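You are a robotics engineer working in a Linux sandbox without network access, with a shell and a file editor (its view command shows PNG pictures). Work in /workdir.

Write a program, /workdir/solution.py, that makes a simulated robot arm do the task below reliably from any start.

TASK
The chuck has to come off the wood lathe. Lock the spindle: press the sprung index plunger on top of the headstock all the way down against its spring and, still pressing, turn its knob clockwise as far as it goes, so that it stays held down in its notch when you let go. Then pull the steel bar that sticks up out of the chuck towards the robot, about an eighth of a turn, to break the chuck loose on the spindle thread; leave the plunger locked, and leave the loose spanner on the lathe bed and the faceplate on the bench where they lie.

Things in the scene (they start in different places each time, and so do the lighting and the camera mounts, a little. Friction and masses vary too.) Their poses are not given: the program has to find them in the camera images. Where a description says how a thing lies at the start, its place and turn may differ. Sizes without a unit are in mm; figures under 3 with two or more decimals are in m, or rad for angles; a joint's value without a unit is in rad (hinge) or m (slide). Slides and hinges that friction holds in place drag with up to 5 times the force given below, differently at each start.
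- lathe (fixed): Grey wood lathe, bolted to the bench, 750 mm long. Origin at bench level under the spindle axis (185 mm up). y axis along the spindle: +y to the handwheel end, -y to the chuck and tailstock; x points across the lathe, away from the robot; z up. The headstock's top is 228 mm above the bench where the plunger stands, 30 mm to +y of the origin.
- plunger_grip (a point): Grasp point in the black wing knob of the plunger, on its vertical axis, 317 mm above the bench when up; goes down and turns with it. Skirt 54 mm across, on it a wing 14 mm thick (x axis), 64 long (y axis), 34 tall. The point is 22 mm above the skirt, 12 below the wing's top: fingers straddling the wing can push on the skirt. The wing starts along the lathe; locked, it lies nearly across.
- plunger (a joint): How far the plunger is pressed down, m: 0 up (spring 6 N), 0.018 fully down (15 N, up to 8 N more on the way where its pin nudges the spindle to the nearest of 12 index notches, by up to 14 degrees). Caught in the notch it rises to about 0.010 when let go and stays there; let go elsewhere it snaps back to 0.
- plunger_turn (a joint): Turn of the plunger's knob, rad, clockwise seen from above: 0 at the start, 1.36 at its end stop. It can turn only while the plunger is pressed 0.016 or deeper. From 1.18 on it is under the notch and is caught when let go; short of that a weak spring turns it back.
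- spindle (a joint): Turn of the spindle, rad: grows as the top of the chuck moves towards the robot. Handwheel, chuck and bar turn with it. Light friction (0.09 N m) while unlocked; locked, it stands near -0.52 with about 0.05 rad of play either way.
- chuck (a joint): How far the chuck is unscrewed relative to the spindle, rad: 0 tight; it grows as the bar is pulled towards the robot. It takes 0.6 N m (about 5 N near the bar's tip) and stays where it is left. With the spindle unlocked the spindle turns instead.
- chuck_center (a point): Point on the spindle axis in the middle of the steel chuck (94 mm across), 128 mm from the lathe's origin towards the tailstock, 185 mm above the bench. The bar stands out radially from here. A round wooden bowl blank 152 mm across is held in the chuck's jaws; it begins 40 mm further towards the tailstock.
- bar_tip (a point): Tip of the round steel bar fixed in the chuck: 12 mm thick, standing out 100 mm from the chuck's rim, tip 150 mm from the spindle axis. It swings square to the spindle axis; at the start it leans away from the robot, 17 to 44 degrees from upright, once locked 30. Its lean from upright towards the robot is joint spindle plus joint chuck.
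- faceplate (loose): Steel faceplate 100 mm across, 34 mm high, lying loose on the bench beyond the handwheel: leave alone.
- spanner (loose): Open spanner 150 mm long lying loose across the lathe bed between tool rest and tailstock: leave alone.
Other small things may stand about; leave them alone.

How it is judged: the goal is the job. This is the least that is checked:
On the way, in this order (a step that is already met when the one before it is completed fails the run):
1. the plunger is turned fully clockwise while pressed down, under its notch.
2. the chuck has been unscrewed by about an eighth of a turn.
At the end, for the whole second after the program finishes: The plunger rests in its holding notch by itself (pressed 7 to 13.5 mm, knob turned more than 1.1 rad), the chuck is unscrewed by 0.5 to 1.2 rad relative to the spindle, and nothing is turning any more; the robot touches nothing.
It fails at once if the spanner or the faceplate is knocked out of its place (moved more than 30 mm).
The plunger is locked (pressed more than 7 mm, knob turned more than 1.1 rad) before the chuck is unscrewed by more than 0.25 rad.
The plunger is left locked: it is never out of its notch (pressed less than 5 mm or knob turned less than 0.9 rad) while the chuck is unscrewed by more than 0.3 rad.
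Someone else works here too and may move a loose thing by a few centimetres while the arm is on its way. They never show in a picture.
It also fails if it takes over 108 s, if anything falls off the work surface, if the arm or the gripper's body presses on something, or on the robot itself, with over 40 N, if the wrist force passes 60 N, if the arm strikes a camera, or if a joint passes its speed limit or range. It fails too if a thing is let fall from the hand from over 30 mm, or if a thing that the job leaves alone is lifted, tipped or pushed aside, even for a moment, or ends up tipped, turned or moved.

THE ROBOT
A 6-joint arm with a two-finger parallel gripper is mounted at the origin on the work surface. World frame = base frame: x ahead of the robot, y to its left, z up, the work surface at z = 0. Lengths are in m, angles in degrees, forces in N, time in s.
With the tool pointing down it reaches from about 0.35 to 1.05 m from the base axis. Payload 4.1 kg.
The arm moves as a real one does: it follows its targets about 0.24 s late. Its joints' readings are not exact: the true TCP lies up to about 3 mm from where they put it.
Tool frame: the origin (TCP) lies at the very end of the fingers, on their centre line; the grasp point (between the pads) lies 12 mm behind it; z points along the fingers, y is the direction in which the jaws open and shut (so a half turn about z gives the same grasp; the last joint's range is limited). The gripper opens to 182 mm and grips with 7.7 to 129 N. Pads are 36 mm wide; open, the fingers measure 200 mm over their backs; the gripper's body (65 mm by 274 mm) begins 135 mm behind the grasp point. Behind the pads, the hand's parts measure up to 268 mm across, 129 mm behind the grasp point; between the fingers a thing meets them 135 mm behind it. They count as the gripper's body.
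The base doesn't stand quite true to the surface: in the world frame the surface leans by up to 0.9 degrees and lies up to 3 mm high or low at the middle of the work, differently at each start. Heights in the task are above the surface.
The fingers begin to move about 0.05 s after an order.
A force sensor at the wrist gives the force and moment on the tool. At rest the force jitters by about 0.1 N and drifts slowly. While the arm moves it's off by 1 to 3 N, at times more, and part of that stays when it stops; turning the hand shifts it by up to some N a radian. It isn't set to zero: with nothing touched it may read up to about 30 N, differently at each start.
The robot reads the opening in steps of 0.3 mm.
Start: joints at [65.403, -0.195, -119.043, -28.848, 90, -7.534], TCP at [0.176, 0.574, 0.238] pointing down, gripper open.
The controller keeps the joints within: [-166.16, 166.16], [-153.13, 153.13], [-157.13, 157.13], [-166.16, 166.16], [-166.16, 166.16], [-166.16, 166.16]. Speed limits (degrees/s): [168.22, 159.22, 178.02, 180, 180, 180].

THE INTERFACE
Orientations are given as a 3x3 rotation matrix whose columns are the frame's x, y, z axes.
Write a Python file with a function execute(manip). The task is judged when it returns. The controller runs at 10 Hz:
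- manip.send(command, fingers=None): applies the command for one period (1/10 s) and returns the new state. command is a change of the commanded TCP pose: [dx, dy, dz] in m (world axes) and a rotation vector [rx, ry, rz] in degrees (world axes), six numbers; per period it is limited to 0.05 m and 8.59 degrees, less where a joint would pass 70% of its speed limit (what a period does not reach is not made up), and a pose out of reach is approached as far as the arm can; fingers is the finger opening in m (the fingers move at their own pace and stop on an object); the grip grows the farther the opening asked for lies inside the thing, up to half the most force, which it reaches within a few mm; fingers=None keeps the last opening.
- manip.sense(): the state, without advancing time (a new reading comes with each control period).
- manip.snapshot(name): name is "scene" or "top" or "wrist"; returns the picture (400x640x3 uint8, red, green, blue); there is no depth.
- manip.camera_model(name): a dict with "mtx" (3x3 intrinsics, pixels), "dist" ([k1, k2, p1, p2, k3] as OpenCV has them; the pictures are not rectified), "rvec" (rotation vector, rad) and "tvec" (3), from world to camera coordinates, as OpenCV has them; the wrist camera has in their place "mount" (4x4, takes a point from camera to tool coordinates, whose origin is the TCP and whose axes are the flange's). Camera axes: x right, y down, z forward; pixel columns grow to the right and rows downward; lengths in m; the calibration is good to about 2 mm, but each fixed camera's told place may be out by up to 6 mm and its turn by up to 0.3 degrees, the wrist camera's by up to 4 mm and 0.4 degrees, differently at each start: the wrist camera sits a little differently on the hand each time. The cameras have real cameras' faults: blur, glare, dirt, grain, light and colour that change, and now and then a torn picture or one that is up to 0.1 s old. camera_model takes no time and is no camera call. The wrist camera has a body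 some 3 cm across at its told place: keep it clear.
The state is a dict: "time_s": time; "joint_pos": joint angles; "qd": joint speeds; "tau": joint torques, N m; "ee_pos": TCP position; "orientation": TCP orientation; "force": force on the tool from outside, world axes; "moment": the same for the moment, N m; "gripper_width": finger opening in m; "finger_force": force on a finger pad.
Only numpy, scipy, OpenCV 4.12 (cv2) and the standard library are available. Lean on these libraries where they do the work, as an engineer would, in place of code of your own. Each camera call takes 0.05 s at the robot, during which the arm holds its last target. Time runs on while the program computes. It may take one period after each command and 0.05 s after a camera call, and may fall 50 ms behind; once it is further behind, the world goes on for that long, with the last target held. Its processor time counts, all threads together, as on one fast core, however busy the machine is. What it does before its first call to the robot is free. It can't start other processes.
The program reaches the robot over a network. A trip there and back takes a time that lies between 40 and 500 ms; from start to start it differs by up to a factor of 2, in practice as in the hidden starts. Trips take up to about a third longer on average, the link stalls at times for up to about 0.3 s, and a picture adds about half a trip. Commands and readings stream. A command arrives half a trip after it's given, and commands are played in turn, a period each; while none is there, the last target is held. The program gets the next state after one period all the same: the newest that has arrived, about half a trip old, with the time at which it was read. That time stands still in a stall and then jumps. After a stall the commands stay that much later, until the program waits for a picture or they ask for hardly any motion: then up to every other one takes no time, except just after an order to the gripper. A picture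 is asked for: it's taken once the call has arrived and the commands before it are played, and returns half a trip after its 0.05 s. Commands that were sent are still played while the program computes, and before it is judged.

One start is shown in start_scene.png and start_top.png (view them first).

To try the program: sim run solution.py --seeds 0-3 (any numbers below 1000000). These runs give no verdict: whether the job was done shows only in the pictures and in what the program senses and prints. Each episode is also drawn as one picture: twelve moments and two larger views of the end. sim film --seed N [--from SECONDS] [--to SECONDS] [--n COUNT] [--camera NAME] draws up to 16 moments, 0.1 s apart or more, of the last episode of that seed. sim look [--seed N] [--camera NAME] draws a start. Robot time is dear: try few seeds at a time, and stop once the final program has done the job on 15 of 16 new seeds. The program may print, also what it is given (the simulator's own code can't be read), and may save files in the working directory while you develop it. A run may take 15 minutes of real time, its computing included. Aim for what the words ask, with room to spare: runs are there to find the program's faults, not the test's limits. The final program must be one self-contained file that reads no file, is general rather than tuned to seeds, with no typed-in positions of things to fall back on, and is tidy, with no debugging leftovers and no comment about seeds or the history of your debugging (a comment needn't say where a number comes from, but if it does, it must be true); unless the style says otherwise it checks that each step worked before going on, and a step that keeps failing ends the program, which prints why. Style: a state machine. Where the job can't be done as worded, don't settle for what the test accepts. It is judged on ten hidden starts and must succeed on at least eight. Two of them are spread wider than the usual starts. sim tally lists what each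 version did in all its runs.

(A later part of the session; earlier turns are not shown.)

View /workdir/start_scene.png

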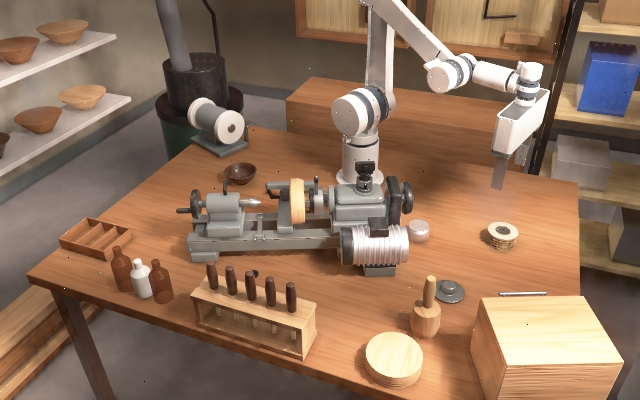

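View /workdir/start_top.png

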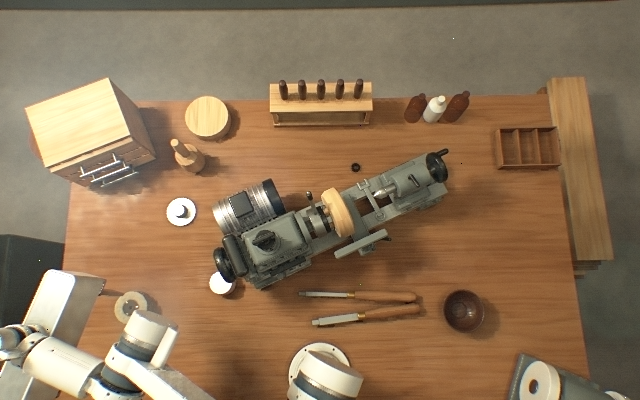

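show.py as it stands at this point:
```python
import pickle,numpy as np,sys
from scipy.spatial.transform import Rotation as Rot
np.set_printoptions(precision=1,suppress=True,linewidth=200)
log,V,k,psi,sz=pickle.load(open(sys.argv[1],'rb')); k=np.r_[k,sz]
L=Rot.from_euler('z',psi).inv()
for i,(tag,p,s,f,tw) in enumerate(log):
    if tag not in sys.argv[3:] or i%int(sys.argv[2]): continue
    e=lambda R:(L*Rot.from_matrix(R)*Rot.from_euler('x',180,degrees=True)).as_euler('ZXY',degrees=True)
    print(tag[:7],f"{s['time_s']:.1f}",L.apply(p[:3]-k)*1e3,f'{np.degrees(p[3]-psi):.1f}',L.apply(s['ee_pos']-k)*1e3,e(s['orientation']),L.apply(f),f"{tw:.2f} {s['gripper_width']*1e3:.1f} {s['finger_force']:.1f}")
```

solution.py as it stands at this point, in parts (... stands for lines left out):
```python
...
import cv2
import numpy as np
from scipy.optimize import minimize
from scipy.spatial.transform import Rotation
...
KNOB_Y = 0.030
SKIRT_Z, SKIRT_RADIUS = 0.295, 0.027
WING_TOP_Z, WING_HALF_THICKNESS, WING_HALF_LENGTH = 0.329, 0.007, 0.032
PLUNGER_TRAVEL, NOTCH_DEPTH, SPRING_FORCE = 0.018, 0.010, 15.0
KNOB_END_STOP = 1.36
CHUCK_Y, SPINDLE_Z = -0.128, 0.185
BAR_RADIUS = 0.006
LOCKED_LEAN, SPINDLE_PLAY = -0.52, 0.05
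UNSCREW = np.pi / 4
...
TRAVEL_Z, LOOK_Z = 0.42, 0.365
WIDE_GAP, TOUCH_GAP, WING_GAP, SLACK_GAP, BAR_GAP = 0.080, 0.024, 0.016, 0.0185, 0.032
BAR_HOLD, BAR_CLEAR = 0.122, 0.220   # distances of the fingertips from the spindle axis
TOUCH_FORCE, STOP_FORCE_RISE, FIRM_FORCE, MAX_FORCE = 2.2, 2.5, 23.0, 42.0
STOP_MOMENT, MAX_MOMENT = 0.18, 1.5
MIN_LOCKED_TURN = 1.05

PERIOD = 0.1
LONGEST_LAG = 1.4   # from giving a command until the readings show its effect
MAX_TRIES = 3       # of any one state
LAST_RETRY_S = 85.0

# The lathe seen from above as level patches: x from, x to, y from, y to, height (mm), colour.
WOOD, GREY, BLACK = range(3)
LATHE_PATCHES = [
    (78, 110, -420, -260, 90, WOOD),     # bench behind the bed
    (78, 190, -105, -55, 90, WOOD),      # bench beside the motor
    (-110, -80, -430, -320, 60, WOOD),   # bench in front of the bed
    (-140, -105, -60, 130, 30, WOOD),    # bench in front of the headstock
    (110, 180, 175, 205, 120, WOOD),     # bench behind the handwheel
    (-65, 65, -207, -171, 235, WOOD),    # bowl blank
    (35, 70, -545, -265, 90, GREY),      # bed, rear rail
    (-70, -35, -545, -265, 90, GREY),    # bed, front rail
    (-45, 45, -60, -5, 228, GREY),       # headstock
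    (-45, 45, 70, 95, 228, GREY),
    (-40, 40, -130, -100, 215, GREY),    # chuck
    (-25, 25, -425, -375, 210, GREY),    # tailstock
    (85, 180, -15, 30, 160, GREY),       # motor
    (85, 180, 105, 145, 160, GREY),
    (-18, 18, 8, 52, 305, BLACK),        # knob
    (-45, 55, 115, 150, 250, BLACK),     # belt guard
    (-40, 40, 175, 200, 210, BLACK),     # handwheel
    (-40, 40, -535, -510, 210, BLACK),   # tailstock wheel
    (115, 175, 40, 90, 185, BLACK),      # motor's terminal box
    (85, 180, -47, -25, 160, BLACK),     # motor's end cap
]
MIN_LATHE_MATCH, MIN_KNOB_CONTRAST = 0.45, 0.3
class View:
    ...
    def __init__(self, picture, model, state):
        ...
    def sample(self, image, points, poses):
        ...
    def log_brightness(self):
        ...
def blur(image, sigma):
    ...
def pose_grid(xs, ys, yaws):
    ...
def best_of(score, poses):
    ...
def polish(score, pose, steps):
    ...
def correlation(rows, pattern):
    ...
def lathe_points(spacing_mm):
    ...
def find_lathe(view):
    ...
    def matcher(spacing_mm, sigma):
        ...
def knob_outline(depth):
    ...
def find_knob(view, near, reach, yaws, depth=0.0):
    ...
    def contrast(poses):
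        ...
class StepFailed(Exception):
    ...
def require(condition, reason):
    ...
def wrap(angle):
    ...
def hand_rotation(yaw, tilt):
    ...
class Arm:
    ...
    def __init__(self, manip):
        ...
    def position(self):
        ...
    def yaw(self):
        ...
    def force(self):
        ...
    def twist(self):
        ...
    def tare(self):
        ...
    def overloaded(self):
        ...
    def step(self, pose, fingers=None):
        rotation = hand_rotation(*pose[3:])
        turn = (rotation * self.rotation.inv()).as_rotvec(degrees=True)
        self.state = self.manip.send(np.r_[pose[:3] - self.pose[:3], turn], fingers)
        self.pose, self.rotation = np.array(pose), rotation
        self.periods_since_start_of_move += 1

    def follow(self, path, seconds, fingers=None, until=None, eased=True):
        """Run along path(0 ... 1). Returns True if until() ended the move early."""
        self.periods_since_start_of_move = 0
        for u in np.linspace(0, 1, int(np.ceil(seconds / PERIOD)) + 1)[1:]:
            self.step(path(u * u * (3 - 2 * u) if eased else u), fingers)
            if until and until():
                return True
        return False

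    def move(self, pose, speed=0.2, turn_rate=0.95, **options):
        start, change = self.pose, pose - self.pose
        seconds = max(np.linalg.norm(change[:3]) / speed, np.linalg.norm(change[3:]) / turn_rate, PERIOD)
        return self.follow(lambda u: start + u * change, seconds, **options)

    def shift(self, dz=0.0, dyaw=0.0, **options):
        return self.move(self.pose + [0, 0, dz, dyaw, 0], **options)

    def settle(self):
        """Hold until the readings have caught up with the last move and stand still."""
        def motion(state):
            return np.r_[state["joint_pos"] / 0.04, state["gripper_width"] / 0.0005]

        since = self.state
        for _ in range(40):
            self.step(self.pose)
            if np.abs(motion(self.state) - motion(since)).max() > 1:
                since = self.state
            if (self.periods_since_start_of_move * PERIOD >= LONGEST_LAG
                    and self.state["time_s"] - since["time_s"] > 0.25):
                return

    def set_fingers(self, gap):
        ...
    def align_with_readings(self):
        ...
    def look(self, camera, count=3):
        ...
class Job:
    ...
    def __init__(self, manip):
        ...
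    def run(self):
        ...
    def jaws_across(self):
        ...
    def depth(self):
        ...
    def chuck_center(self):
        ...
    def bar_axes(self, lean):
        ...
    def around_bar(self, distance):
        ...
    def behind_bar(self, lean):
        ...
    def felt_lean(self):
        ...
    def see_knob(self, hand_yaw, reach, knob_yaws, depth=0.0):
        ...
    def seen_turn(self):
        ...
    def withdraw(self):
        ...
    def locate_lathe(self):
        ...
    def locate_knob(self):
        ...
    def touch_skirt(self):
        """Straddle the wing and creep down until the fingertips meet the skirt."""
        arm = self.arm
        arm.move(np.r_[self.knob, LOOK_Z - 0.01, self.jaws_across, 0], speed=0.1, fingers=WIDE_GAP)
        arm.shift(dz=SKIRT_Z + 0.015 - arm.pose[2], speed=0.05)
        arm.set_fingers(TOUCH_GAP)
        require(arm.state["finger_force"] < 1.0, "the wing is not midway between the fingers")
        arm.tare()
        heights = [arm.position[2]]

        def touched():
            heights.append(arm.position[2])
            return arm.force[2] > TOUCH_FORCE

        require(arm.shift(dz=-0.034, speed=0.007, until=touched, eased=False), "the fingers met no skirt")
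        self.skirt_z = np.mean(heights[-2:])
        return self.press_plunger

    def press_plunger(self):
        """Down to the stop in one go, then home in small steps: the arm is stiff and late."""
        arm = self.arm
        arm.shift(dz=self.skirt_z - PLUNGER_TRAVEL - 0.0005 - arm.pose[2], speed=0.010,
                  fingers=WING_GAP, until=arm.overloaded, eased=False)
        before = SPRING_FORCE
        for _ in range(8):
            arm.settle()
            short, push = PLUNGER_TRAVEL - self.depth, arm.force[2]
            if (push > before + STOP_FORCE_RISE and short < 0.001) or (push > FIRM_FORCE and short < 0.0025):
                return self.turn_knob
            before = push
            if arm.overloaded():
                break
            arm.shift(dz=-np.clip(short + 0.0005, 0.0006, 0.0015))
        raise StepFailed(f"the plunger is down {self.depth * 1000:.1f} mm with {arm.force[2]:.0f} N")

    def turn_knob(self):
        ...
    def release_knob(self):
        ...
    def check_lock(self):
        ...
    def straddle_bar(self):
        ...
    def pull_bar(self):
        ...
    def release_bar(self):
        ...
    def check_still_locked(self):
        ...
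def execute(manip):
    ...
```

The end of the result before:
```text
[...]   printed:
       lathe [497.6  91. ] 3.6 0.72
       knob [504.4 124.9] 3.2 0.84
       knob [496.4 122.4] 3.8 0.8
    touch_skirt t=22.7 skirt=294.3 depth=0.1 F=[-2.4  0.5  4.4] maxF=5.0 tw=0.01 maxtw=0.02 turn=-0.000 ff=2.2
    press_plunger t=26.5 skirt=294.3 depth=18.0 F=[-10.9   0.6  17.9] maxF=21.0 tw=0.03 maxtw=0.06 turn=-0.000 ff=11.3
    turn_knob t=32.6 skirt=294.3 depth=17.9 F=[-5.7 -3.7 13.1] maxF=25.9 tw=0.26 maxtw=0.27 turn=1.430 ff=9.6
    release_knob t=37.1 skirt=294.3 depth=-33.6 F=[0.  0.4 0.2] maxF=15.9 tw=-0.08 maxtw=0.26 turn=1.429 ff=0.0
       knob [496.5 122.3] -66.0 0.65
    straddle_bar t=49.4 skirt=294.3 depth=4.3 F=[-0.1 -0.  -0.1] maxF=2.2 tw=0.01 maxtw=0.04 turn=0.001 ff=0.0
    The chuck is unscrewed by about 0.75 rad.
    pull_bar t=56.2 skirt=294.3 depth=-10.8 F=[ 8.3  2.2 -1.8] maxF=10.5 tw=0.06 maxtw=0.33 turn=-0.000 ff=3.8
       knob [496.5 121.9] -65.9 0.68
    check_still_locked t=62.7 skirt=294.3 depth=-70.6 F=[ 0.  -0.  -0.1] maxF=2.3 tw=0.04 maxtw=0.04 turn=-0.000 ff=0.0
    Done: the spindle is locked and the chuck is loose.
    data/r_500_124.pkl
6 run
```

```bash
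cd /workdir; python3 show.py data/r_437_185.pkl 1 press_plunger | head -42;  python3 show.py data/r_440_135.pkl 1 touch_skirt press_plunger | sed -n 55,90p; cat > t4.py <<'E'
import pickle,sys
from solution import *
rows=[]
for f in sys.argv[1:]:
    log,V,k,psi,sz=pickle.load(open(f'data/r_{f}.pkl','rb'))
    def mk(i):
        v=View.__new__(View); v.rgb=V[i][1].astype('f4'); v.projection=V[i][2]; return v
    L=Rotation.from_euler('z',psi); c=np.r_[k,sz]+L.apply([0,-.158,-.11])
    def pr(i,P): q=V[i][2]@np.r_[P,1]; return q[:2]/q[2]
    u=pr(-1,c+[0,0,.08]).astype(int); im=cv2.resize(V[-1][1][u[1]-35:u[1]+35,u[0]-45:u[0]+45,::-1],None,fx=4,fy=4,interpolation=cv2.INTER_CUBIC)
    for th,col in((-.52,(0,0,255)),(0.03,(0,255,255)),(.28,(0,255,0)),(.73,(0,255,255))):
        p=(pr(-1,c+L.apply([-.15*np.sin(th),0,.15*np.cos(th)]))-u+[45,35]+.5)*4; cv2.circle(im,tuple(p.astype(int)),8,col,1)
    t=cv2.resize(V[0][1][100:330,160:500,::-1],(414,280))
    w=[cv2.resize(V[i][1][80:200,255:375,::-1],(280,280)) for i in (1,2,4)]
    rows.append(np.hstack([t,im]+w))
    v=mk(2); print(f,'false knob',[round(find_knob(v,k+L.apply(d)[:2],.025,psi+np.radians([-4,0,4]))[1],2) for d in ([.06,0,0],[-.06,0,0],[0,.06,0],[0,-.06,0])],
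      'unlocked read as',np.round(psi-find_knob(v,k,.012,psi-np.radians(np.arange(-12,97,3)),.01)[0][2],2))
cv2.imwrite('m.png',np.vstack(rows))
E
python3 t4.py 579_31 437_185 588_164 584_147 440_135 500_124
```

View /workdir/m.png

```text
press_p 24.6 [ 0.   0.  -6.9] 90.0 [ 0.4  0.1 -0.8] [90.  -0.1 -0.1] [-0.8 -0.9  4.5] -0.02 24.1 2.3
press_p 24.7 [ 0.   0.  -7.9] 90.0 [ 0.4  0.  -1.6] [90.  -0.1 -0.1] [-0.6 -1.   5. ] -0.01 24.1 2.5
press_p 24.8 [ 0.   0.  -8.9] 90.0 [ 0.4  0.  -2.1] [90.  -0.1 -0.1] [-0.5 -1.1  5.3] -0.01 24.1 2.6
press_p 24.9 [ 0.   0.  -9.8] 90.0 [ 0.7  0.1 -2.5] [90.  -0.1 -0.1] [-6.1 -2.2 14.5] -0.01 24.1 7.4
press_p 25.0 [  0.    0.  -10.8] 90.0 [ 0.9  0.1 -2.6] [90.  -0.2 -0.1] [-9.  -2.3 19.6] 0.01 24.1 10.0
press_p 25.1 [  0.    0.  -11.7] 90.0 [ 1.3  0.2 -2.6] [90.  -0.3 -0.1] [-19.6  -3.   32.1] 0.01 21.4 15.7
press_p 25.2 [  0.    0.  -12.7] 90.0 [ 1.2  0.1 -3.7] [90.  -0.2 -0.1] [ 2.9 -1.3  8.4] 0.01 17.0 5.0
press_p 25.3 [  0.    0.  -13.7] 90.0 [ 1.5  0.2 -4.4] [90.  -0.3 -0.1] [-6.  -2.  18.9] 0.01 16.3 9.7
press_p 25.4 [  0.    0.  -14.6] 90.0 [ 1.5  0.2 -5.2] [90.  -0.3 -0.1] [-7.2 -1.9 20. ] 0.00 16.0 10.1
press_p 25.5 [  0.    0.  -15.6] 90.0 [ 1.4  0.2 -6.1] [90.  -0.3 -0.1] [-5.2 -1.5 15.8] 0.01 16.0 8.2
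press_p 25.6 [  0.    0.  -16.6] 90.0 [ 1.2  0.1 -7.6] [90.  -0.2 -0.1] [-2.3 -1.2 12.8] 0.01 16.0 7.0
press_p 25.7 [  0.    0.  -17.5] 90.0 [ 1.2  0.1 -8.7] [90.  -0.2 -0.1] [-0.9 -1.  11.3] 0.00 16.0 6.7
press_p 25.8 [  0.    0.  -18.5] 90.0 [ 1.2  0.1 -9.4] [90.  -0.2 -0.1] [-0.7 -1.  11.6] 0.00 16.0 6.8
press_p 25.9 [  0.    0.  -18.5] 90.0 [  1.2   0.1 -10.6] [90.  -0.2 -0.1] [-1.5 -1.3 12.4] 0.00 16.0 6.9
press_p 26.0 [  0.    0.  -18.5] 90.0 [  1.2   0.1 -11.3] [90.  -0.2 -0.1] [-1.7 -1.3 12.7] 0.00 16.0 7.0
press_p 26.1 [  0.    0.  -18.5] 90.0 [  1.2   0.1 -12.5] [90.  -0.2 -0.1] [-2.3 -1.4 13.4] 0.00 16.0 7.2
press_p 26.2 [  0.    0.  -18.5] 90.0 [  1.3   0.1 -13.3] [90.  -0.2 -0.1] [-2.7 -1.5 14.2] 0.01 16.0 7.4
press_p 26.2 [  0.    0.  -18.5] 90.0 [  1.3   0.1 -14. ] [90.  -0.2 -0.1] [-2.8 -1.7 13.1] 0.00 16.0 7.1
press_p 26.4 [  0.    0.  -18.5] 90.0 [  1.2   0.1 -15.2] [90.  -0.2 -0.1] [-1.  -1.7 10.9] 0.00 16.0 6.6
press_p 26.5 [  0.    0.  -18.5] 90.0 [  1.2   0.1 -16.3] [90.  -0.2 -0.1] [-0.5 -1.5 11.8] -0.01 16.0 7.0
press_p 26.6 [  0.    0.  -18.5] 90.0 [  1.2   0.1 -16.6] [90.  -0.2 -0.1] [-1.  -1.7 12.2] -0.00 16.0 7.0
press_p 26.7 [  0.    0.  -18.5] 90.0 [  1.3   0.1 -16.7] [90.  -0.2 -0.1] [-1.3 -1.7 12.2] 0.01 16.0 7.0
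press_p 26.8 [  0.    0.  -18.5] 90.0 [  1.3   0.1 -16.8] [90.  -0.2 -0.1] [-1.3 -1.6 12.1] 0.00 16.0 7.0
press_p 26.9 [  0.    0.  -18.5] 90.0 [  1.3   0.1 -16.8] [90.  -0.2 -0.1] [-1.4 -1.8 12.2] -0.00 16.0 7.0
press_p 27.0 [  0.    0.  -18.5] 90.0 [  1.3   0.1 -16.8] [90.  -0.2 -0.1] [-1.3 -1.7 12.2] 0.01 16.0 7.0
press_p 27.1 [  0.    0.  -18.5] 90.0 [  1.3   0.1 -16.8] [90.  -0.2 -0.1] [-1.3 -1.7 12.4] -0.00 16.0 7.0
press_p 27.2 [  0.   0. -20.] 90.0 [  1.3   0.1 -16.8] [90.  -0.2 -0.1] [-1.4 -1.7 12.3] -0.00 16.0 7.0
press_p 27.3 [  0.   0. -20.] 90.0 [  1.3   0.1 -16.8] [90.  -0.2 -0.1] [-1.2 -1.8 12.3] -0.00 16.0 7.0
press_p 27.4 [  0.   0. -20.] 90.0 [  1.3   0.1 -16.8] [90.  -0.2 -0.1] [-1.3 -1.7 12.2] 0.00 16.0 7.0
press_p 27.5 [  0.   0. -20.] 90.0 [  1.3   0.1 -16.8] [90.  -0.2 -0.1] [-1.3 -1.7 12.3] 0.01 16.0 7.0
press_p 27.6 [  0.   0. -20.] 90.0 [  1.3   0.1 -16.8] [90.  -0.2 -0.1] [-1.3 -1.7 12.2] 0.00 16.0 7.0
press_p 27.6 [  0.   0. -20.] 90.0 [  1.3   0.1 -16.8] [90.  -0.2 -0.1] [-1.3 -1.7 12.3] 0.00 16.0 7.0
press_p 27.8 [  0.   0. -20.] 90.0 [  1.4   0.1 -16.8] [90.  -0.3 -0.1] [-2.9 -1.6 13.1] -0.00 16.0 6.6
press_p 27.9 [  0.   0. -20.] 90.0 [  1.3   0.1 -17.4] [90.  -0.2 -0.1] [-1.3 -1.6 12.7] -0.00 16.0 7.0
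press_p 28.0 [  0.   0. -20.] 90.0 [  1.3   0.1 -18. ] [90.  -0.2 -0.1] [-1.5 -1.7 12.9] -0.00 16.0 7.2
press_p 28.1 [  0.   0. -20.] 90.0 [  1.3   0.1 -18.2] [90.  -0.2 -0.1] [-1.8 -1.8 14. ] -0.00 16.0 7.4
press_p 28.2 [  0.   0. -20.] 90.0 [  1.3   0.1 -18.2] [90.  -0.2 -0.1] [-2.4 -2.  14.1] 0.01 16.0 7.5
press_p 28.2 [  0.   0. -20.] 90.0 [  1.3   0.1 -18.2] [90.  -0.2 -0.1] [-2.4 -1.9 14.3] 0.01 16.0 7.5
press_p 28.4 [  0.   0. -20.] 90.0 [  1.3   0.1 -18.2] [90.  -0.2 -0.1] [-2.5 -1.9 14.5] 0.01 16.0 7.5
press_p 28.4 [  0.   0. -20.] 90.0 [  1.3   0.1 -18.2] [90.  -0.2 -0.1] [-2.6 -2.  14.5] 0.00 16.0 7.6
press_p 28.6 [  0.   0. -20.] 90.0 [  1.3   0.1 -18.2] [90.  -0.2 -0.1] [-2.8 -1.8 14.7] 0.01 16.0 7.6
press_p 28.7 [  0.   0. -20.] 90.0 [  1.3   0.1 -18.2] [90.  -0.2 -0.1] [-2.6 -1.9 14.5] -0.01 16.0 7.6
touch_s 20.4 [ 0.   0.  -2.1] 90.0 [0.  0.  1.6] [90.  -0.  -0.1] [-0.3 -0.2 -0.2] 0.00 24.1 0.0
touch_s 20.5 [ 0.   0.  -2.8] 90.0 [0.  0.  0.9] [90.  -0.  -0.1] [-0.2 -0.1 -0.2] -0.00 24.1 0.0
touch_s 20.6 [ 0.   0.  -3.5] 90.0 [0.  0.  0.3] [90.  -0.  -0.1] [ 0.1 -0.5  0. ] 0.00 24.1 0.0
touch_s 20.7 [ 0.   0.  -4.2] 90.0 [ 0.2 -0.1 -0.3] [90.  -0.  -0.1] [-0.1 -0.1  2.6] -0.01 24.1 1.4
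press_p 20.8 [ 0.   0.  -5.1] 90.0 [ 0.4 -0.1 -0.6] [90.  -0.1 -0.1] [-1.5 -0.2  4.2] -0.01 24.1 2.2
press_p 20.9 [ 0.   0.  -6.1] 90.0 [ 0.3 -0.1 -1.4] [90.  -0.1 -0.1] [-1.1 -0.5  4.6] -0.00 24.1 2.4
press_p 21.0 [ 0.   0.  -7.1] 90.0 [ 0.3 -0.1 -2. ] [90.  -0.1 -0.1] [-0.8 -0.5  4.8] 0.00 24.1 2.5
press_p 21.1 [ 0.  0. -8.] 90.0 [ 0.6  0.  -2.6] [90.  -0.1 -0.1] [ 4.3 -1.4  4.7] 0.03 20.4 2.6
press_p 21.2 [ 0.  0. -9.] 90.0 [ 1.   0.1 -3. ] [90.  -0.2 -0.1] [ 1.2 -1.   5.6] 0.03 16.7 2.9
press_p 21.3 [ 0.   0.  -9.9] 90.0 [ 0.8  0.1 -4. ] [90.  -0.2 -0.1] [ 1.2 -1.6  5.8] 0.03 16.0 3.2
press_p 21.4 [  0.    0.  -10.9] 90.0 [ 0.9  0.1 -4.7] [90.  -0.2 -0.1] [ 1.3 -1.5  6. ] 0.03 16.0 3.5
press_p 21.5 [  0.    0.  -11.8] 90.0 [ 0.9  0.1 -5.7] [90.  -0.2 -0.1] [ 0.8 -1.9  6.5] 0.03 16.0 3.7
press_p 21.6 [  0.    0.  -12.8] 90.0 [ 1.   0.1 -6.6] [90.  -0.2 -0.1] [ 0.6 -1.4  7.2] 0.03 16.0 3.8
press_p 21.7 [  0.    0.  -13.7] 90.0 [ 1.   0.  -7.5] [90.  -0.2 -0.1] [ 0.6 -1.8  7.8] 0.03 16.0 4.0
press_p 21.8 [  0.    0.  -14.7] 90.0 [ 1.   0.  -8.3] [90.  -0.2 -0.1] [ 0.5 -1.7  8.1] 0.03 16.0 4.2
press_p 21.9 [  0.    0.  -15.6] 90.0 [ 1.   0.  -9.3] [90.  -0.2 -0.1] [ 0.  -1.9  8.5] 0.03 16.0 4.4
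press_p 22.0 [  0.    0.  -16.6] 90.0 [  1.1  -0.  -10.2] [90.  -0.2 -0.1] [-0.5 -1.8  9.1] 0.03 16.0 4.6
press_p 22.1 [  0.    0.  -17.5] 90.0 [  1.1  -0.  -11. ] [90.  -0.2 -0.1] [-0.8 -2.1  9.3] 0.03 16.0 4.8
press_p 22.2 [  0.    0.  -18.5] 90.0 [  1.1  -0.  -12. ] [90.  -0.2 -0.1] [-1.2 -1.8  9.7] 0.03 16.0 5.0
press_p 22.3 [  0.    0.  -18.5] 90.0 [  1.1  -0.  -12.9] [90.  -0.2 -0.1] [-1.3 -2.3 10.5] 0.04 16.0 5.3
press_p 22.4 [  0.    0.  -18.5] 90.0 [  1.2  -0.1 -13.7] [90.  -0.2 -0.1] [-1.9 -2.  11.8] 0.03 16.0 5.9
press_p 22.5 [  0.    0.  -18.5] 90.0 [  1.2  -0.1 -14.5] [90.  -0.2 -0.1] [-2.2 -2.2 12. ] 0.03 16.0 6.0
press_p 22.6 [  0.    0.  -18.5] 90.0 [  1.2  -0.1 -15.6] [90.  -0.2 -0.1] [-2.  -2.3 11.2] 0.03 16.0 5.8
press_p 22.7 [  0.    0.  -18.5] 90.0 [  1.2  -0.1 -16.4] [90.  -0.2 -0.1] [-1.8 -2.4 11.8] 0.04 16.0 6.1
press_p 22.8 [  0.    0.  -18.5] 90.0 [  1.2  -0.1 -16.7] [90.  -0.2 -0.1] [-2.  -2.2 12.3] 0.03 16.0 6.2
press_p 22.9 [  0.    0.  -18.5] 90.0 [  1.2  -0.1 -16.9] [90.  -0.2 -0.1] [-2.4 -2.2 12.3] 0.03 16.0 6.2
press_p 23.0 [  0.    0.  -18.5] 90.0 [  1.2  -0.1 -16.9] [90.  -0.2 -0.1] [-2.4 -2.1 12.5] 0.03 16.0 6.2
press_p 23.1 [  0.    0.  -18.5] 90.0 [  1.2  -0.1 -16.9] [90.  -0.2 -0.1] [-2.5 -2.  12.6] 0.04 16.0 6.2
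press_p 23.2 [  0.    0.  -18.5] 90.0 [  1.2  -0.1 -17. ] [90.  -0.2 -0.1] [-2.5 -2.1 12.5] 0.03 16.0 6.2
press_p 23.3 [  0.    0.  -18.5] 90.0 [  1.2  -0.1 -17. ] [90.  -0.2 -0.1] [-2.5 -2.2 12.5] 0.03 16.0 6.2
press_p 23.4 [  0.    0.  -18.5] 90.0 [  1.2  -0.1 -17. ] [90.  -0.2 -0.1] [-2.5 -2.1 12.5] 0.03 16.0 6.2
press_p 23.5 [  0.   0. -20.] 90.0 [  1.2  -0.1 -17. ] [90.  -0.2 -0.1] [-2.5 -2.3 12.5] 0.02 16.0 6.2
press_p 23.6 [  0.   0. -20.] 90.0 [  1.2  -0.1 -17. ] [90.  -0.2 -0.1] [-2.5 -2.1 12.5] 0.03 16.0 6.2
press_p 23.7 [  0.   0. -20.] 90.0 [  1.2  -0.1 -17. ] [90.  -0.2 -0.1] [-2.6 -2.2 12.6] 0.03 16.0 6.2
press_p 23.8 [  0.   0. -20.] 90.0 [  1.2  -0.1 -17. ] [90.  -0.2 -0.1] [-2.5 -2.1 12.4] 0.03 16.0 6.2
press_p 23.9 [  0.   0. -20.] 90.0 [  1.3  -0.1 -16.9] [90.  -0.2 -0.1] [-3.3 -1.8 12.6] 0.03 16.0 6.2
579_31 false knob [np.float64(0.24), np.float64(0.22), np.float64(0.32), np.float64(0.18)] unlocked read as -0.0
437_185 false knob [np.float64(0.24), np.float64(0.21), np.float64(0.34), np.float64(0.15)] unlocked read as 0.0
588_164 false knob [np.float64(0.25), np.float64(0.18), np.float64(0.33), np.float64(0.12)] unlocked read as 0.01
584_147 false knob [np.float64(0.3), np.float64(0.18), np.float64(0.38), np.float64(0.16)] unlocked read as -0.01
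440_135 false knob [np.float64(0.21), np.float64(0.16), np.float64(0.3), np.float64(0.09)] unlocked read as 0.0
500_124 false knob [np.float64(0.25), np.float64(0.21), np.float64(0.37), np.float64(0.13)] unlocked read as -0.0
```

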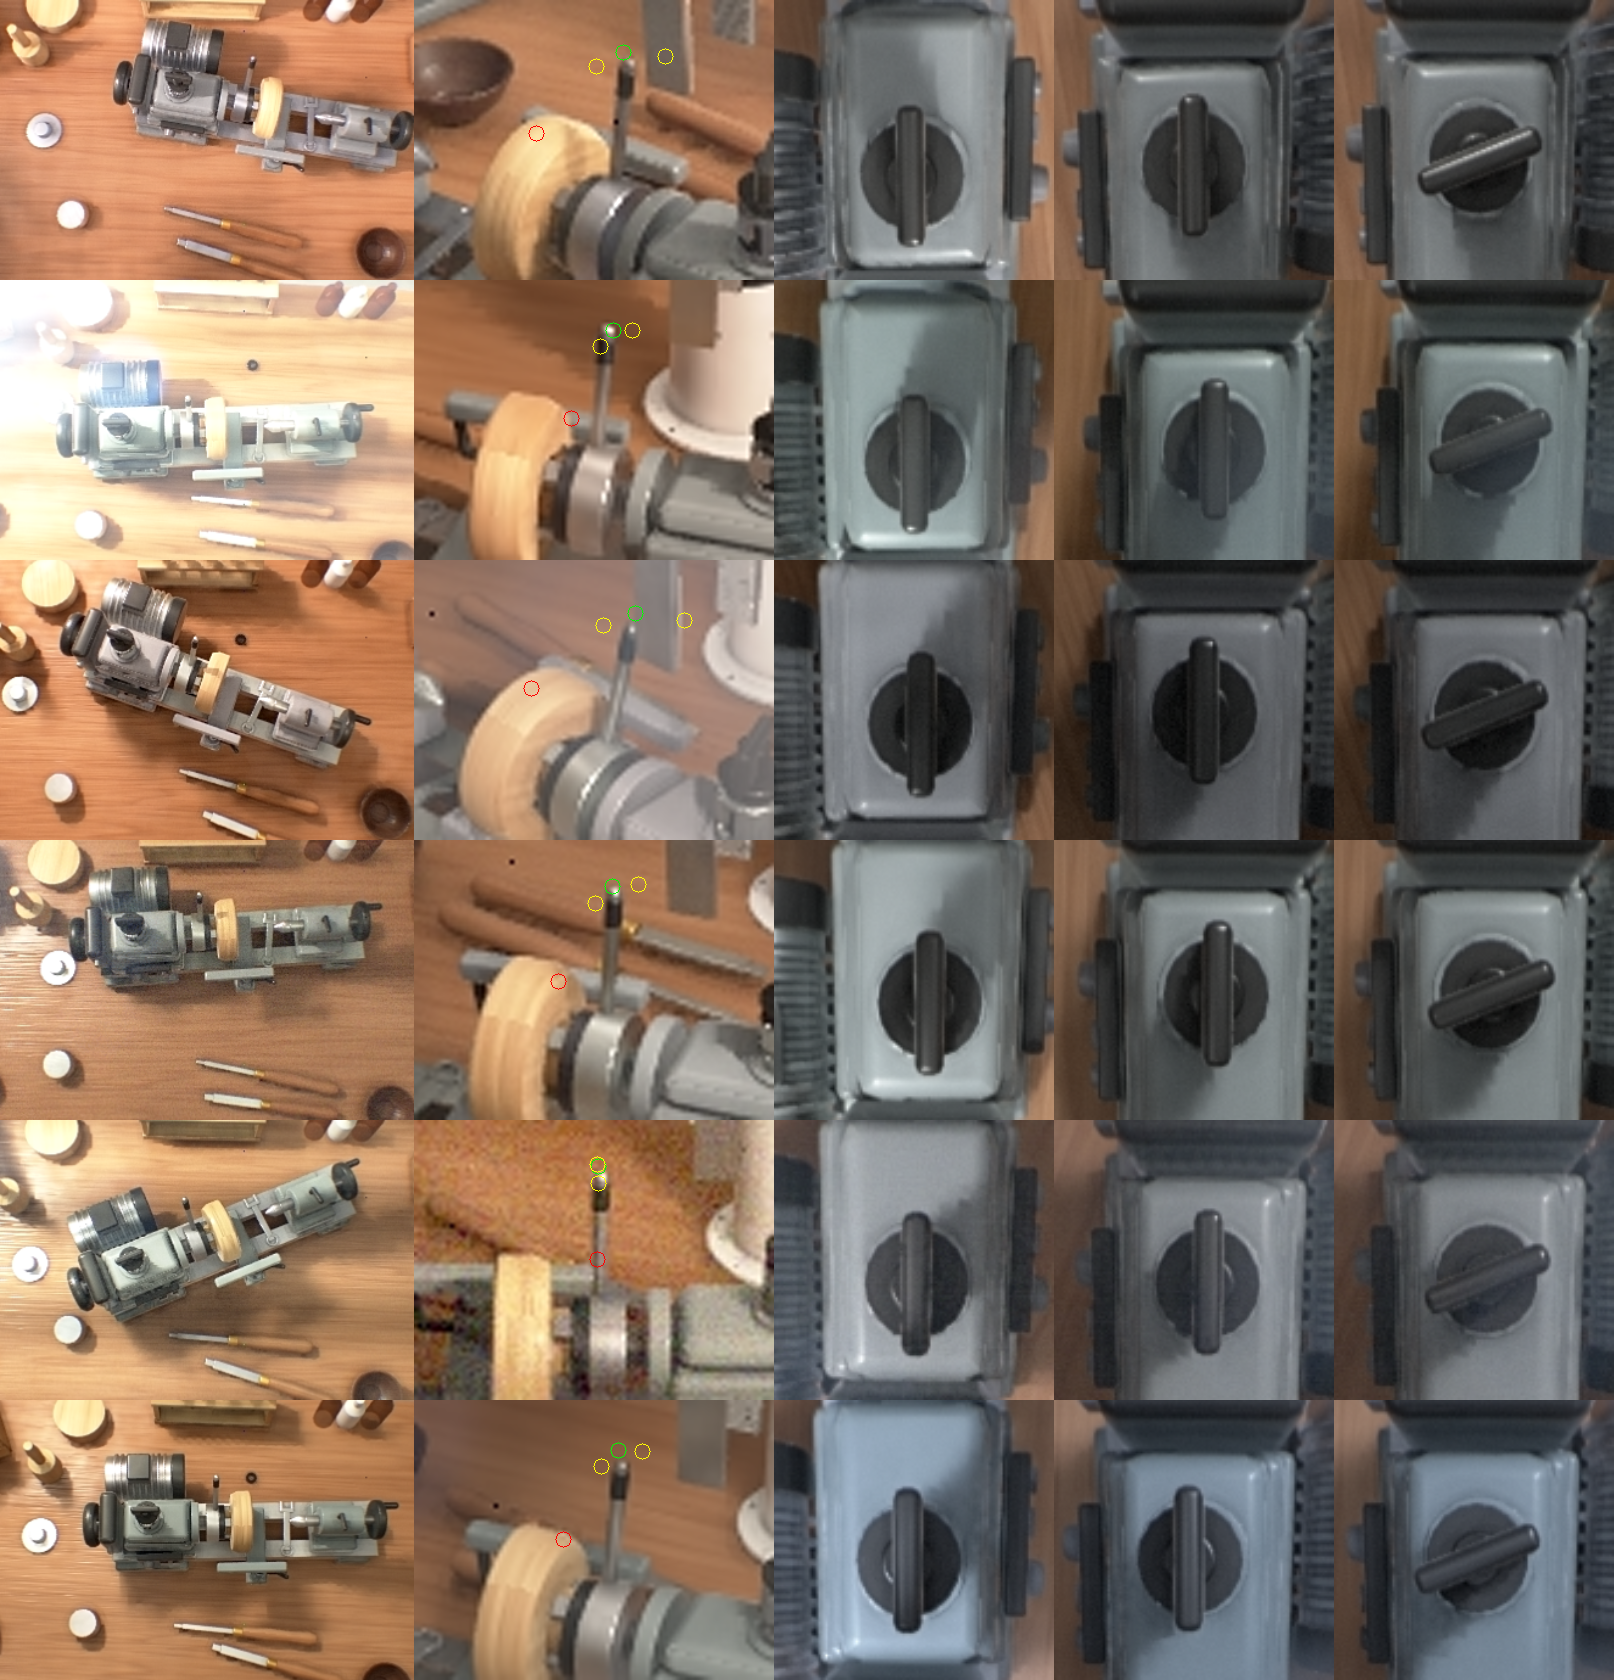

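```bash
cd /workdir; python3 - <<'E'
s=open('solution.py').read()
def rep(a,b):
    global s
    assert s.count(a)==1,(a,s.count(a)); s=s.replace(a,b)
def between(a,b,new):
    global s
    i=s.index(a);j=s.index(b,i); s=s[:i]+new+s[j:]
rep("    def settle(self):",'''    def sink(self, height, fingers=None, until=None):
        """Lower the hand to height, or until until() holds. Returns False if something stops it first.

        The target stays within MAX_LEAD of the newest reading, which bounds the force on
        anything in the way, however late the readings come.
        """
        last_progress = (self.pose[2], self.state["time_s"])
        while self.pose[2] > height + 1e-6 and not (until and until()):
            z = max(self.pose[2] - SINK_SPEED * PERIOD, self.position[2] - MAX_LEAD, height)
            self.step(np.r_[self.pose[:2], min(z, self.pose[2]), self.pose[3:]], fingers)
            if z < last_progress[0] - 0.0003:
                last_progress = (z, self.state["time_s"])
            elif self.state["time_s"] - last_progress[1] > 2 * LONGEST_LAG:
                return False
        self.periods_since_start_of_move = 0
        return True

    def settle(self):''')
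rep("MAX_TRIES = 3 ","SINK_SPEED, MAX_LEAD = 0.006, 0.004\nMAX_TRIES = 3 ")
rep('''        require(arm.shift(dz=-0.034, speed=0.007, until=touched, eased=False), "the fingers met no skirt")
''','''        arm.sink(SKIRT_Z - 0.018, until=touched)
        require(arm.force[2] > TOUCH_FORCE, "the fingers met no skirt")
''')
between('        """Down to the stop in one go','        before = SPRING','''        """Down to the stop, then home in small steps until the force rises steeply."""
        arm = self.arm
        sunk = arm.sink(self.skirt_z - PLUNGER_TRAVEL - 0.001, fingers=WING_GAP)
        require(sunk, f"the plunger sticks {self.depth * 1000:.1f} mm down")
''')
rep("0.45, 0.3\n","0.35, 0.38\n")
rep("def follow(self, path, seconds, fingers=None, until=None, eased=True):","def follow(self, path, seconds, fingers=None, until=None):")
rep("path(u * u * (3 - 2 * u) if eased else u)","path(u * u * (3 - 2 * u))")
open('solution.py','w').write(s)
E
cat > t5.py <<'E'
import pickle,glob
import solution as S
from solution import *
rng=np.random.default_rng(0)
for f in sorted(glob.glob('data/r_*.pkl')):
    log,V,k,psi,sz=pickle.load(open(f,'rb'))
    v=View.__new__(View); v.rgb=V[0][1].astype('f4'); v.projection=V[0][2]
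    def err(p): return round(1e3*np.hypot(p[0]-.03*np.sin(p[2])-k[0],p[1]+.03*np.cos(p[2])-k[1])),round(float(np.degrees(p[2]-psi)),1)
    p,q=find_lathe(v); out=[(err(p),round(float(q),2))]; base=v.rgb
    Y,X=np.mgrid[:400,:640]
    for t in range(4):
        g=np.exp(-((X-rng.uniform(230,470))**2+(Y-rng.uniform(160,260))**2)/2/rng.uniform(30,80)**2)[...,None]
        v.rgb=(np.clip(base*1.15+150*g,0,255) if t%2 else base*(1-.8*g)+.8*g*np.array([150,130,140])).astype('f4')
        p,q=find_lathe(v); out.append((err(p),round(float(q),2)))
    print(f,out)
E
python3 t5.py; sim run dbg.py --seeds 11 | grep -v drawn; python3 show.py $(ls -t data/r_*|head -1) 2 press_plunger
```

```text
data/r_437_185.pkl [((13, -0.8), 0.6), ((539, -8.8), 0.46), ((543, -7.4), 0.48), ((508, -15.1), 0.5), ((18, 0.2), 0.57)]
data/r_440_135.pkl [((6, 0.5), 0.75), ((7, 1.0), 0.73), ((644, -96.6), 0.51), ((7, 0.5), 0.72), ((705, -82.7), 0.49)]
data/r_460_145.pkl [((8, 0.0), 0.75), ((9, 0.3), 0.7), ((8, 0.6), 0.72), ((7, 0.2), 0.71), ((8, 0.4), 0.7)]
data/r_474_16.pkl [((8, 0.1), 0.81), ((8, -0.2), 0.72), ((582, -68.6), 0.54), ((10, 0.0), 0.73), ((12, 0.9), 0.69)]
data/r_498_96.pkl [((17, 0.9), 0.74), ((12, 0.2), 0.69), ((17, 1.0), 0.64), ((14, 0.5), 0.69), ((17, 1.0), 0.67)]
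data/r_500_124.pkl [((5, 0.1), 0.72), ((7, 0.1), 0.66), ((6, 0.1), 0.65), ((6, 0.2), 0.64), ((637, -52.7), 0.44)]
data/r_527_125.pkl [((12, 0.2), 0.76), ((12, 0.4), 0.73), ((411, -58.3), 0.53), ((14, 0.9), 0.73), ((13, 0.3), 0.7)]
data/r_560_72.pkl [((3, -0.5), 0.84), ((3, -0.6), 0.79), ((3, -0.2), 0.79), ((4, -0.6), 0.83), ((3, 0.6), 0.74)]
data/r_579_31.pkl [((9, -0.7), 0.78), ((7, -0.8), 0.73), ((13, -0.1), 0.71), ((10, -0.5), 0.75), ((5, -1.0), 0.63)]
data/r_584_147.pkl [((4, -0.0), 0.76), ((3, -0.1), 0.67), ((4, -0.4), 0.67), ((6, 0.1), 0.73), ((4, -0.2), 0.69)]
data/r_588_164.pkl [((6, 0.3), 0.75), ((6, 0.1), 0.66), ((7, 0.3), 0.64), ((7, 0.4), 0.74), ((5, 0.1), 0.63)]
seed 11: ran (75.43 s, 0.23 s of it while the program computed)
  peaks (forces smoothed over 0.04 s; joint_speed as a share of its limit): {'wrist_N': 25.86, 'joint_speed': 0.48}
  printed:
       lathe [433.2 144.9] 6.0 0.6
       knob [434.5 188.6] 7.0 0.69
       knob [439.6 181.6] 6.6 0.58
    touch_skirt t=25.7 skirt=291.7 depth=0.1 F=[-0.1 -0.8  3. ] maxF=3.1 tw=-0.01 maxtw=0.01 turn=-0.000 ff=1.5
    press_plunger t=34.3 skirt=291.7 depth=18.2 F=[-2.6 -3.5 16. ] maxF=25.1 tw=0.01 maxtw=0.03 turn=-0.000 ff=8.3
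    turn_knob t=40.6 skirt=291.7 depth=18.1 F=[-4.8 -6.1 17.3] maxF=23.8 tw=0.40 maxtw=0.57 turn=1.430 ff=11.8
    release_knob t=44.9 skirt=291.7 depth=-28.5 F=[ 0.5 -0.7 -0.4] maxF=21.2 tw=0.03 maxtw=0.41 turn=1.430 ff=0.0
       knob [439.9 182.1] -62.4 0.6
    straddle_bar t=58.1 skirt=291.7 depth=4.4 F=[-0.1  0.1 -0.1] maxF=5.9 tw=-0.00 maxtw=0.10 turn=0.001 ff=0.0
    The chuck is unscrewed by about 0.75 rad.
    pull_bar t=65.5 skirt=291.7 depth=-11.2 F=[ 7.2  3.5 -0.1] maxF=10.5 tw=0.04 maxtw=0.34 turn=-0.000 ff=3.9
       knob [439.8 182. ] -61.8 0.6
    check_still_locked t=73.1 skirt=291.7 depth=-72.9 F=[-0.2 -0.2  0.2] maxF=2.3 tw=-0.00 maxtw=-0.00 turn=-0.000 ff=0.0
    Done: the spindle is locked and the chuck is loose.
    data/r_437_185.pkl
1 run
press_p 25.9 [ 0.   0.  -4.2] 90.0 [ 0.4  0.  -0.7] [90.  -0.1 -0.1] [-0.4 -1.   4.8] -0.02 24.1 2.3
press_p 26.1 [ 0.   0.  -5.1] 90.0 [ 0.3  0.  -1.8] [90.  -0.1 -0.1] [ 0.1 -0.9  5.2] -0.01 24.1 2.5
press_p 26.2 [ 0.   0.  -6.3] 90.0 [ 0.4  0.  -2.5] [90.  -0.1 -0.1] [-1.9 -1.7  9. ] -0.02 24.1 4.5
press_p 26.5 [ 0.   0.  -6.5] 90.0 [ 1.1  0.1 -2.5] [90.  -0.2 -0.1] [ 0.3 -1.7 10.6] 0.01 16.3 5.4
press_p 26.7 [ 0.   0.  -6.6] 90.0 [ 1.3  0.1 -2.7] [90.  -0.2 -0.1] [-3.4 -2.5 16. ] 0.03 16.0 8.2
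press_p 26.9 [ 0.   0.  -6.7] 90.0 [ 1.6  0.2 -2.8] [90.  -0.3 -0.1] [-8.2 -2.8 23.5] 0.02 16.0 11.9
press_p 27.1 [ 0.   0.  -6.9] 90.0 [ 1.3  0.1 -4. ] [90.  -0.3 -0.1] [-4.5 -2.7 17.6] 0.02 16.0 9.2
press_p 27.3 [ 0.   0.  -8.1] 90.0 [ 1.4  0.1 -4.4] [90.  -0.3 -0.1] [-5.3 -2.7 18.9] 0.01 16.0 9.6
press_p 27.5 [ 0.   0.  -8.4] 90.0 [ 1.4  0.1 -4.4] [90.  -0.3 -0.1] [-5.3 -2.6 18.9] 0.02 16.0 9.6
press_p 27.6 [ 0.   0.  -8.5] 90.0 [ 1.4  0.1 -4.5] [90.  -0.3 -0.1] [-5.5 -2.7 19. ] 0.02 16.0 9.7
press_p 27.9 [ 0.   0.  -8.6] 90.0 [ 1.4  0.1 -4.8] [90.  -0.3 -0.1] [-6.1 -2.5 19.7] 0.02 16.0 10.0
press_p 28.1 [ 0.   0.  -9.4] 90.0 [ 1.3  0.1 -6.1] [90.  -0.2 -0.1] [-3.9 -2.4 16.6] 0.01 16.0 8.5
press_p 28.2 [  0.    0.  -10.5] 90.0 [ 1.2  0.1 -6.6] [90.  -0.2 -0.1] [-2.6 -2.3 14.8] 0.02 16.0 8.1
press_p 28.4 [  0.    0.  -10.7] 90.0 [ 1.2  0.1 -6.7] [90.  -0.2 -0.1] [-2.5 -2.3 14.4] 0.02 16.0 7.9
press_p 28.7 [  0.    0.  -10.9] 90.0 [ 1.2  0.1 -7.1] [90.  -0.2 -0.1] [-2.3 -2.1 13.7] 0.01 16.0 7.7
press_p 28.9 [  0.    0.  -11.6] 90.0 [ 1.1  0.1 -8.2] [90.  -0.2 -0.1] [-0.7 -2.3 11.9] 0.01 16.0 7.3
press_p 29.1 [  0.    0.  -12.7] 90.0 [ 1.1  0.1 -9. ] [90.  -0.2 -0.1] [-0.3 -2.1 11.2] 0.02 16.0 7.4
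press_p 29.3 [  0.    0.  -13.1] 90.0 [ 1.1  0.1 -9.2] [90.  -0.2 -0.1] [-0.5 -2.1 11.3] 0.02 16.0 7.3
press_p 29.5 [  0.    0.  -13.4] 90.0 [ 1.1  0.1 -9.6] [90.  -0.2 -0.1] [-0.8 -2.2 11.9] 0.02 16.0 7.3
press_p 29.7 [  0.   0. -14.] 90.0 [  1.1   0.1 -10.4] [90.  -0.2 -0.1] [-1.2 -2.3 12. ] 0.02 16.0 7.4
press_p 29.9 [  0.    0.  -14.9] 90.0 [  1.2   0.1 -11.1] [90.  -0.2 -0.1] [-0.8 -2.3 12.5] 0.02 16.0 7.5
press_p 30.1 [  0.    0.  -15.4] 90.0 [  1.2   0.1 -11.6] [90.  -0.2 -0.1] [-1.4 -2.5 12.8] 0.02 16.0 7.5
press_p 30.3 [  0.    0.  -15.7] 90.0 [  1.2   0.1 -11.9] [90.  -0.2 -0.1] [-1.7 -2.4 12.8] 0.01 16.0 7.5
press_p 30.5 [  0.    0.  -16.2] 90.0 [  1.2   0.1 -12.6] [90.  -0.2 -0.1] [-1.8 -2.4 13.4] 0.02 16.0 7.6
press_p 30.6 [  0.   0. -17.] 90.0 [  1.2   0.1 -13.1] [90.  -0.2 -0.1] [-1.7 -2.4 13.8] 0.02 16.0 7.7
press_p 30.9 [  0.    0.  -17.4] 90.0 [  1.2   0.1 -13.8] [90.  -0.2 -0.1] [-1.7 -2.4 13.6] 0.02 16.0 7.7
press_p 31.1 [  0.   0. -18.] 90.0 [  1.2   0.1 -14.1] [90.  -0.2 -0.1] [-1.5 -2.5 13.2] 0.02 16.0 7.5
press_p 31.3 [  0.    0.  -18.4] 90.0 [  1.2   0.1 -14.9] [90.  -0.2 -0.1] [-0.9 -2.3 11.6] 0.02 16.0 7.3
press_p 31.5 [  0.   0. -19.] 90.0 [  1.1   0.1 -15.6] [90.  -0.2 -0.1] [-0.  -2.1 10.7] 0.02 16.0 7.3
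press_p 31.7 [  0.   0. -19.] 90.0 [  1.2   0.1 -16.1] [90.  -0.2 -0.1] [ 0.  -2.4 11.2] 0.01 16.0 7.4
press_p 31.9 [  0.   0. -19.] 90.0 [  1.2   0.1 -16.4] [90.  -0.2 -0.1] [-0.3 -2.5 12.2] 0.01 16.0 7.4
press_p 32.1 [  0.   0. -19.] 90.0 [  1.2   0.1 -17. ] [90.  -0.2 -0.1] [-0.6 -2.4 12.5] 0.01 16.0 7.5
press_p 32.3 [  0.   0. -19.] 90.0 [  1.2   0.1 -17.3] [90.  -0.2 -0.1] [-0.7 -2.7 12.7] 0.02 16.0 7.5
press_p 32.5 [  0.   0. -19.] 90.0 [  1.2   0.1 -17.4] [90.  -0.2 -0.1] [-0.9 -3.  12.8] 0.02 16.0 7.5
press_p 32.7 [  0.   0. -19.] 90.0 [  1.2   0.1 -17.4] [90.  -0.2 -0.1] [-0.9 -2.8 12.7] 0.01 16.0 7.5
press_p 32.9 [  0.   0. -19.] 90.0 [  1.2   0.1 -17.4] [90.  -0.2 -0.1] [-0.9 -2.8 12.7] 0.01 16.0 7.5
press_p 33.1 [  0.    0.  -20.1] 90.0 [  1.2   0.1 -17.4] [90.  -0.2 -0.1] [-0.8 -2.9 12.7] 0.01 16.0 7.5
press_p 33.3 [  0.    0.  -20.1] 90.0 [  1.2   0.1 -17.4] [90.  -0.2 -0.1] [-0.8 -2.7 12.7] 0.01 16.0 7.5
press_p 33.5 [  0.    0.  -20.1] 90.0 [  1.2   0.1 -17.4] [90.  -0.2 -0.1] [-0.9 -2.8 12.8] 0.01 16.0 7.5
press_p 33.7 [  0.    0.  -20.1] 90.0 [  1.2   0.1 -17.7] [90.  -0.2 -0.1] [-1.3 -2.8 12.6] 0.01 16.0 7.4
press_p 33.9 [  0.    0.  -20.1] 90.0 [  1.3   0.1 -18.3] [90.  -0.2 -0.1] [-2.8 -3.3 16.3] 0.01 16.0 8.5
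press_p 34.1 [  0.    0.  -20.1] 90.0 [  1.4   0.1 -18.2] [90.  -0.2 -0.1] [-3.  -3.3 16.1] 0.01 16.0 8.4
press_p 34.3 [  0.    0.  -20.1] 90.0 [  1.4   0.1 -18.2] [90.  -0.2 -0.1] [-3.  -3.1 16. ] 0.01 16.0 8.3
```

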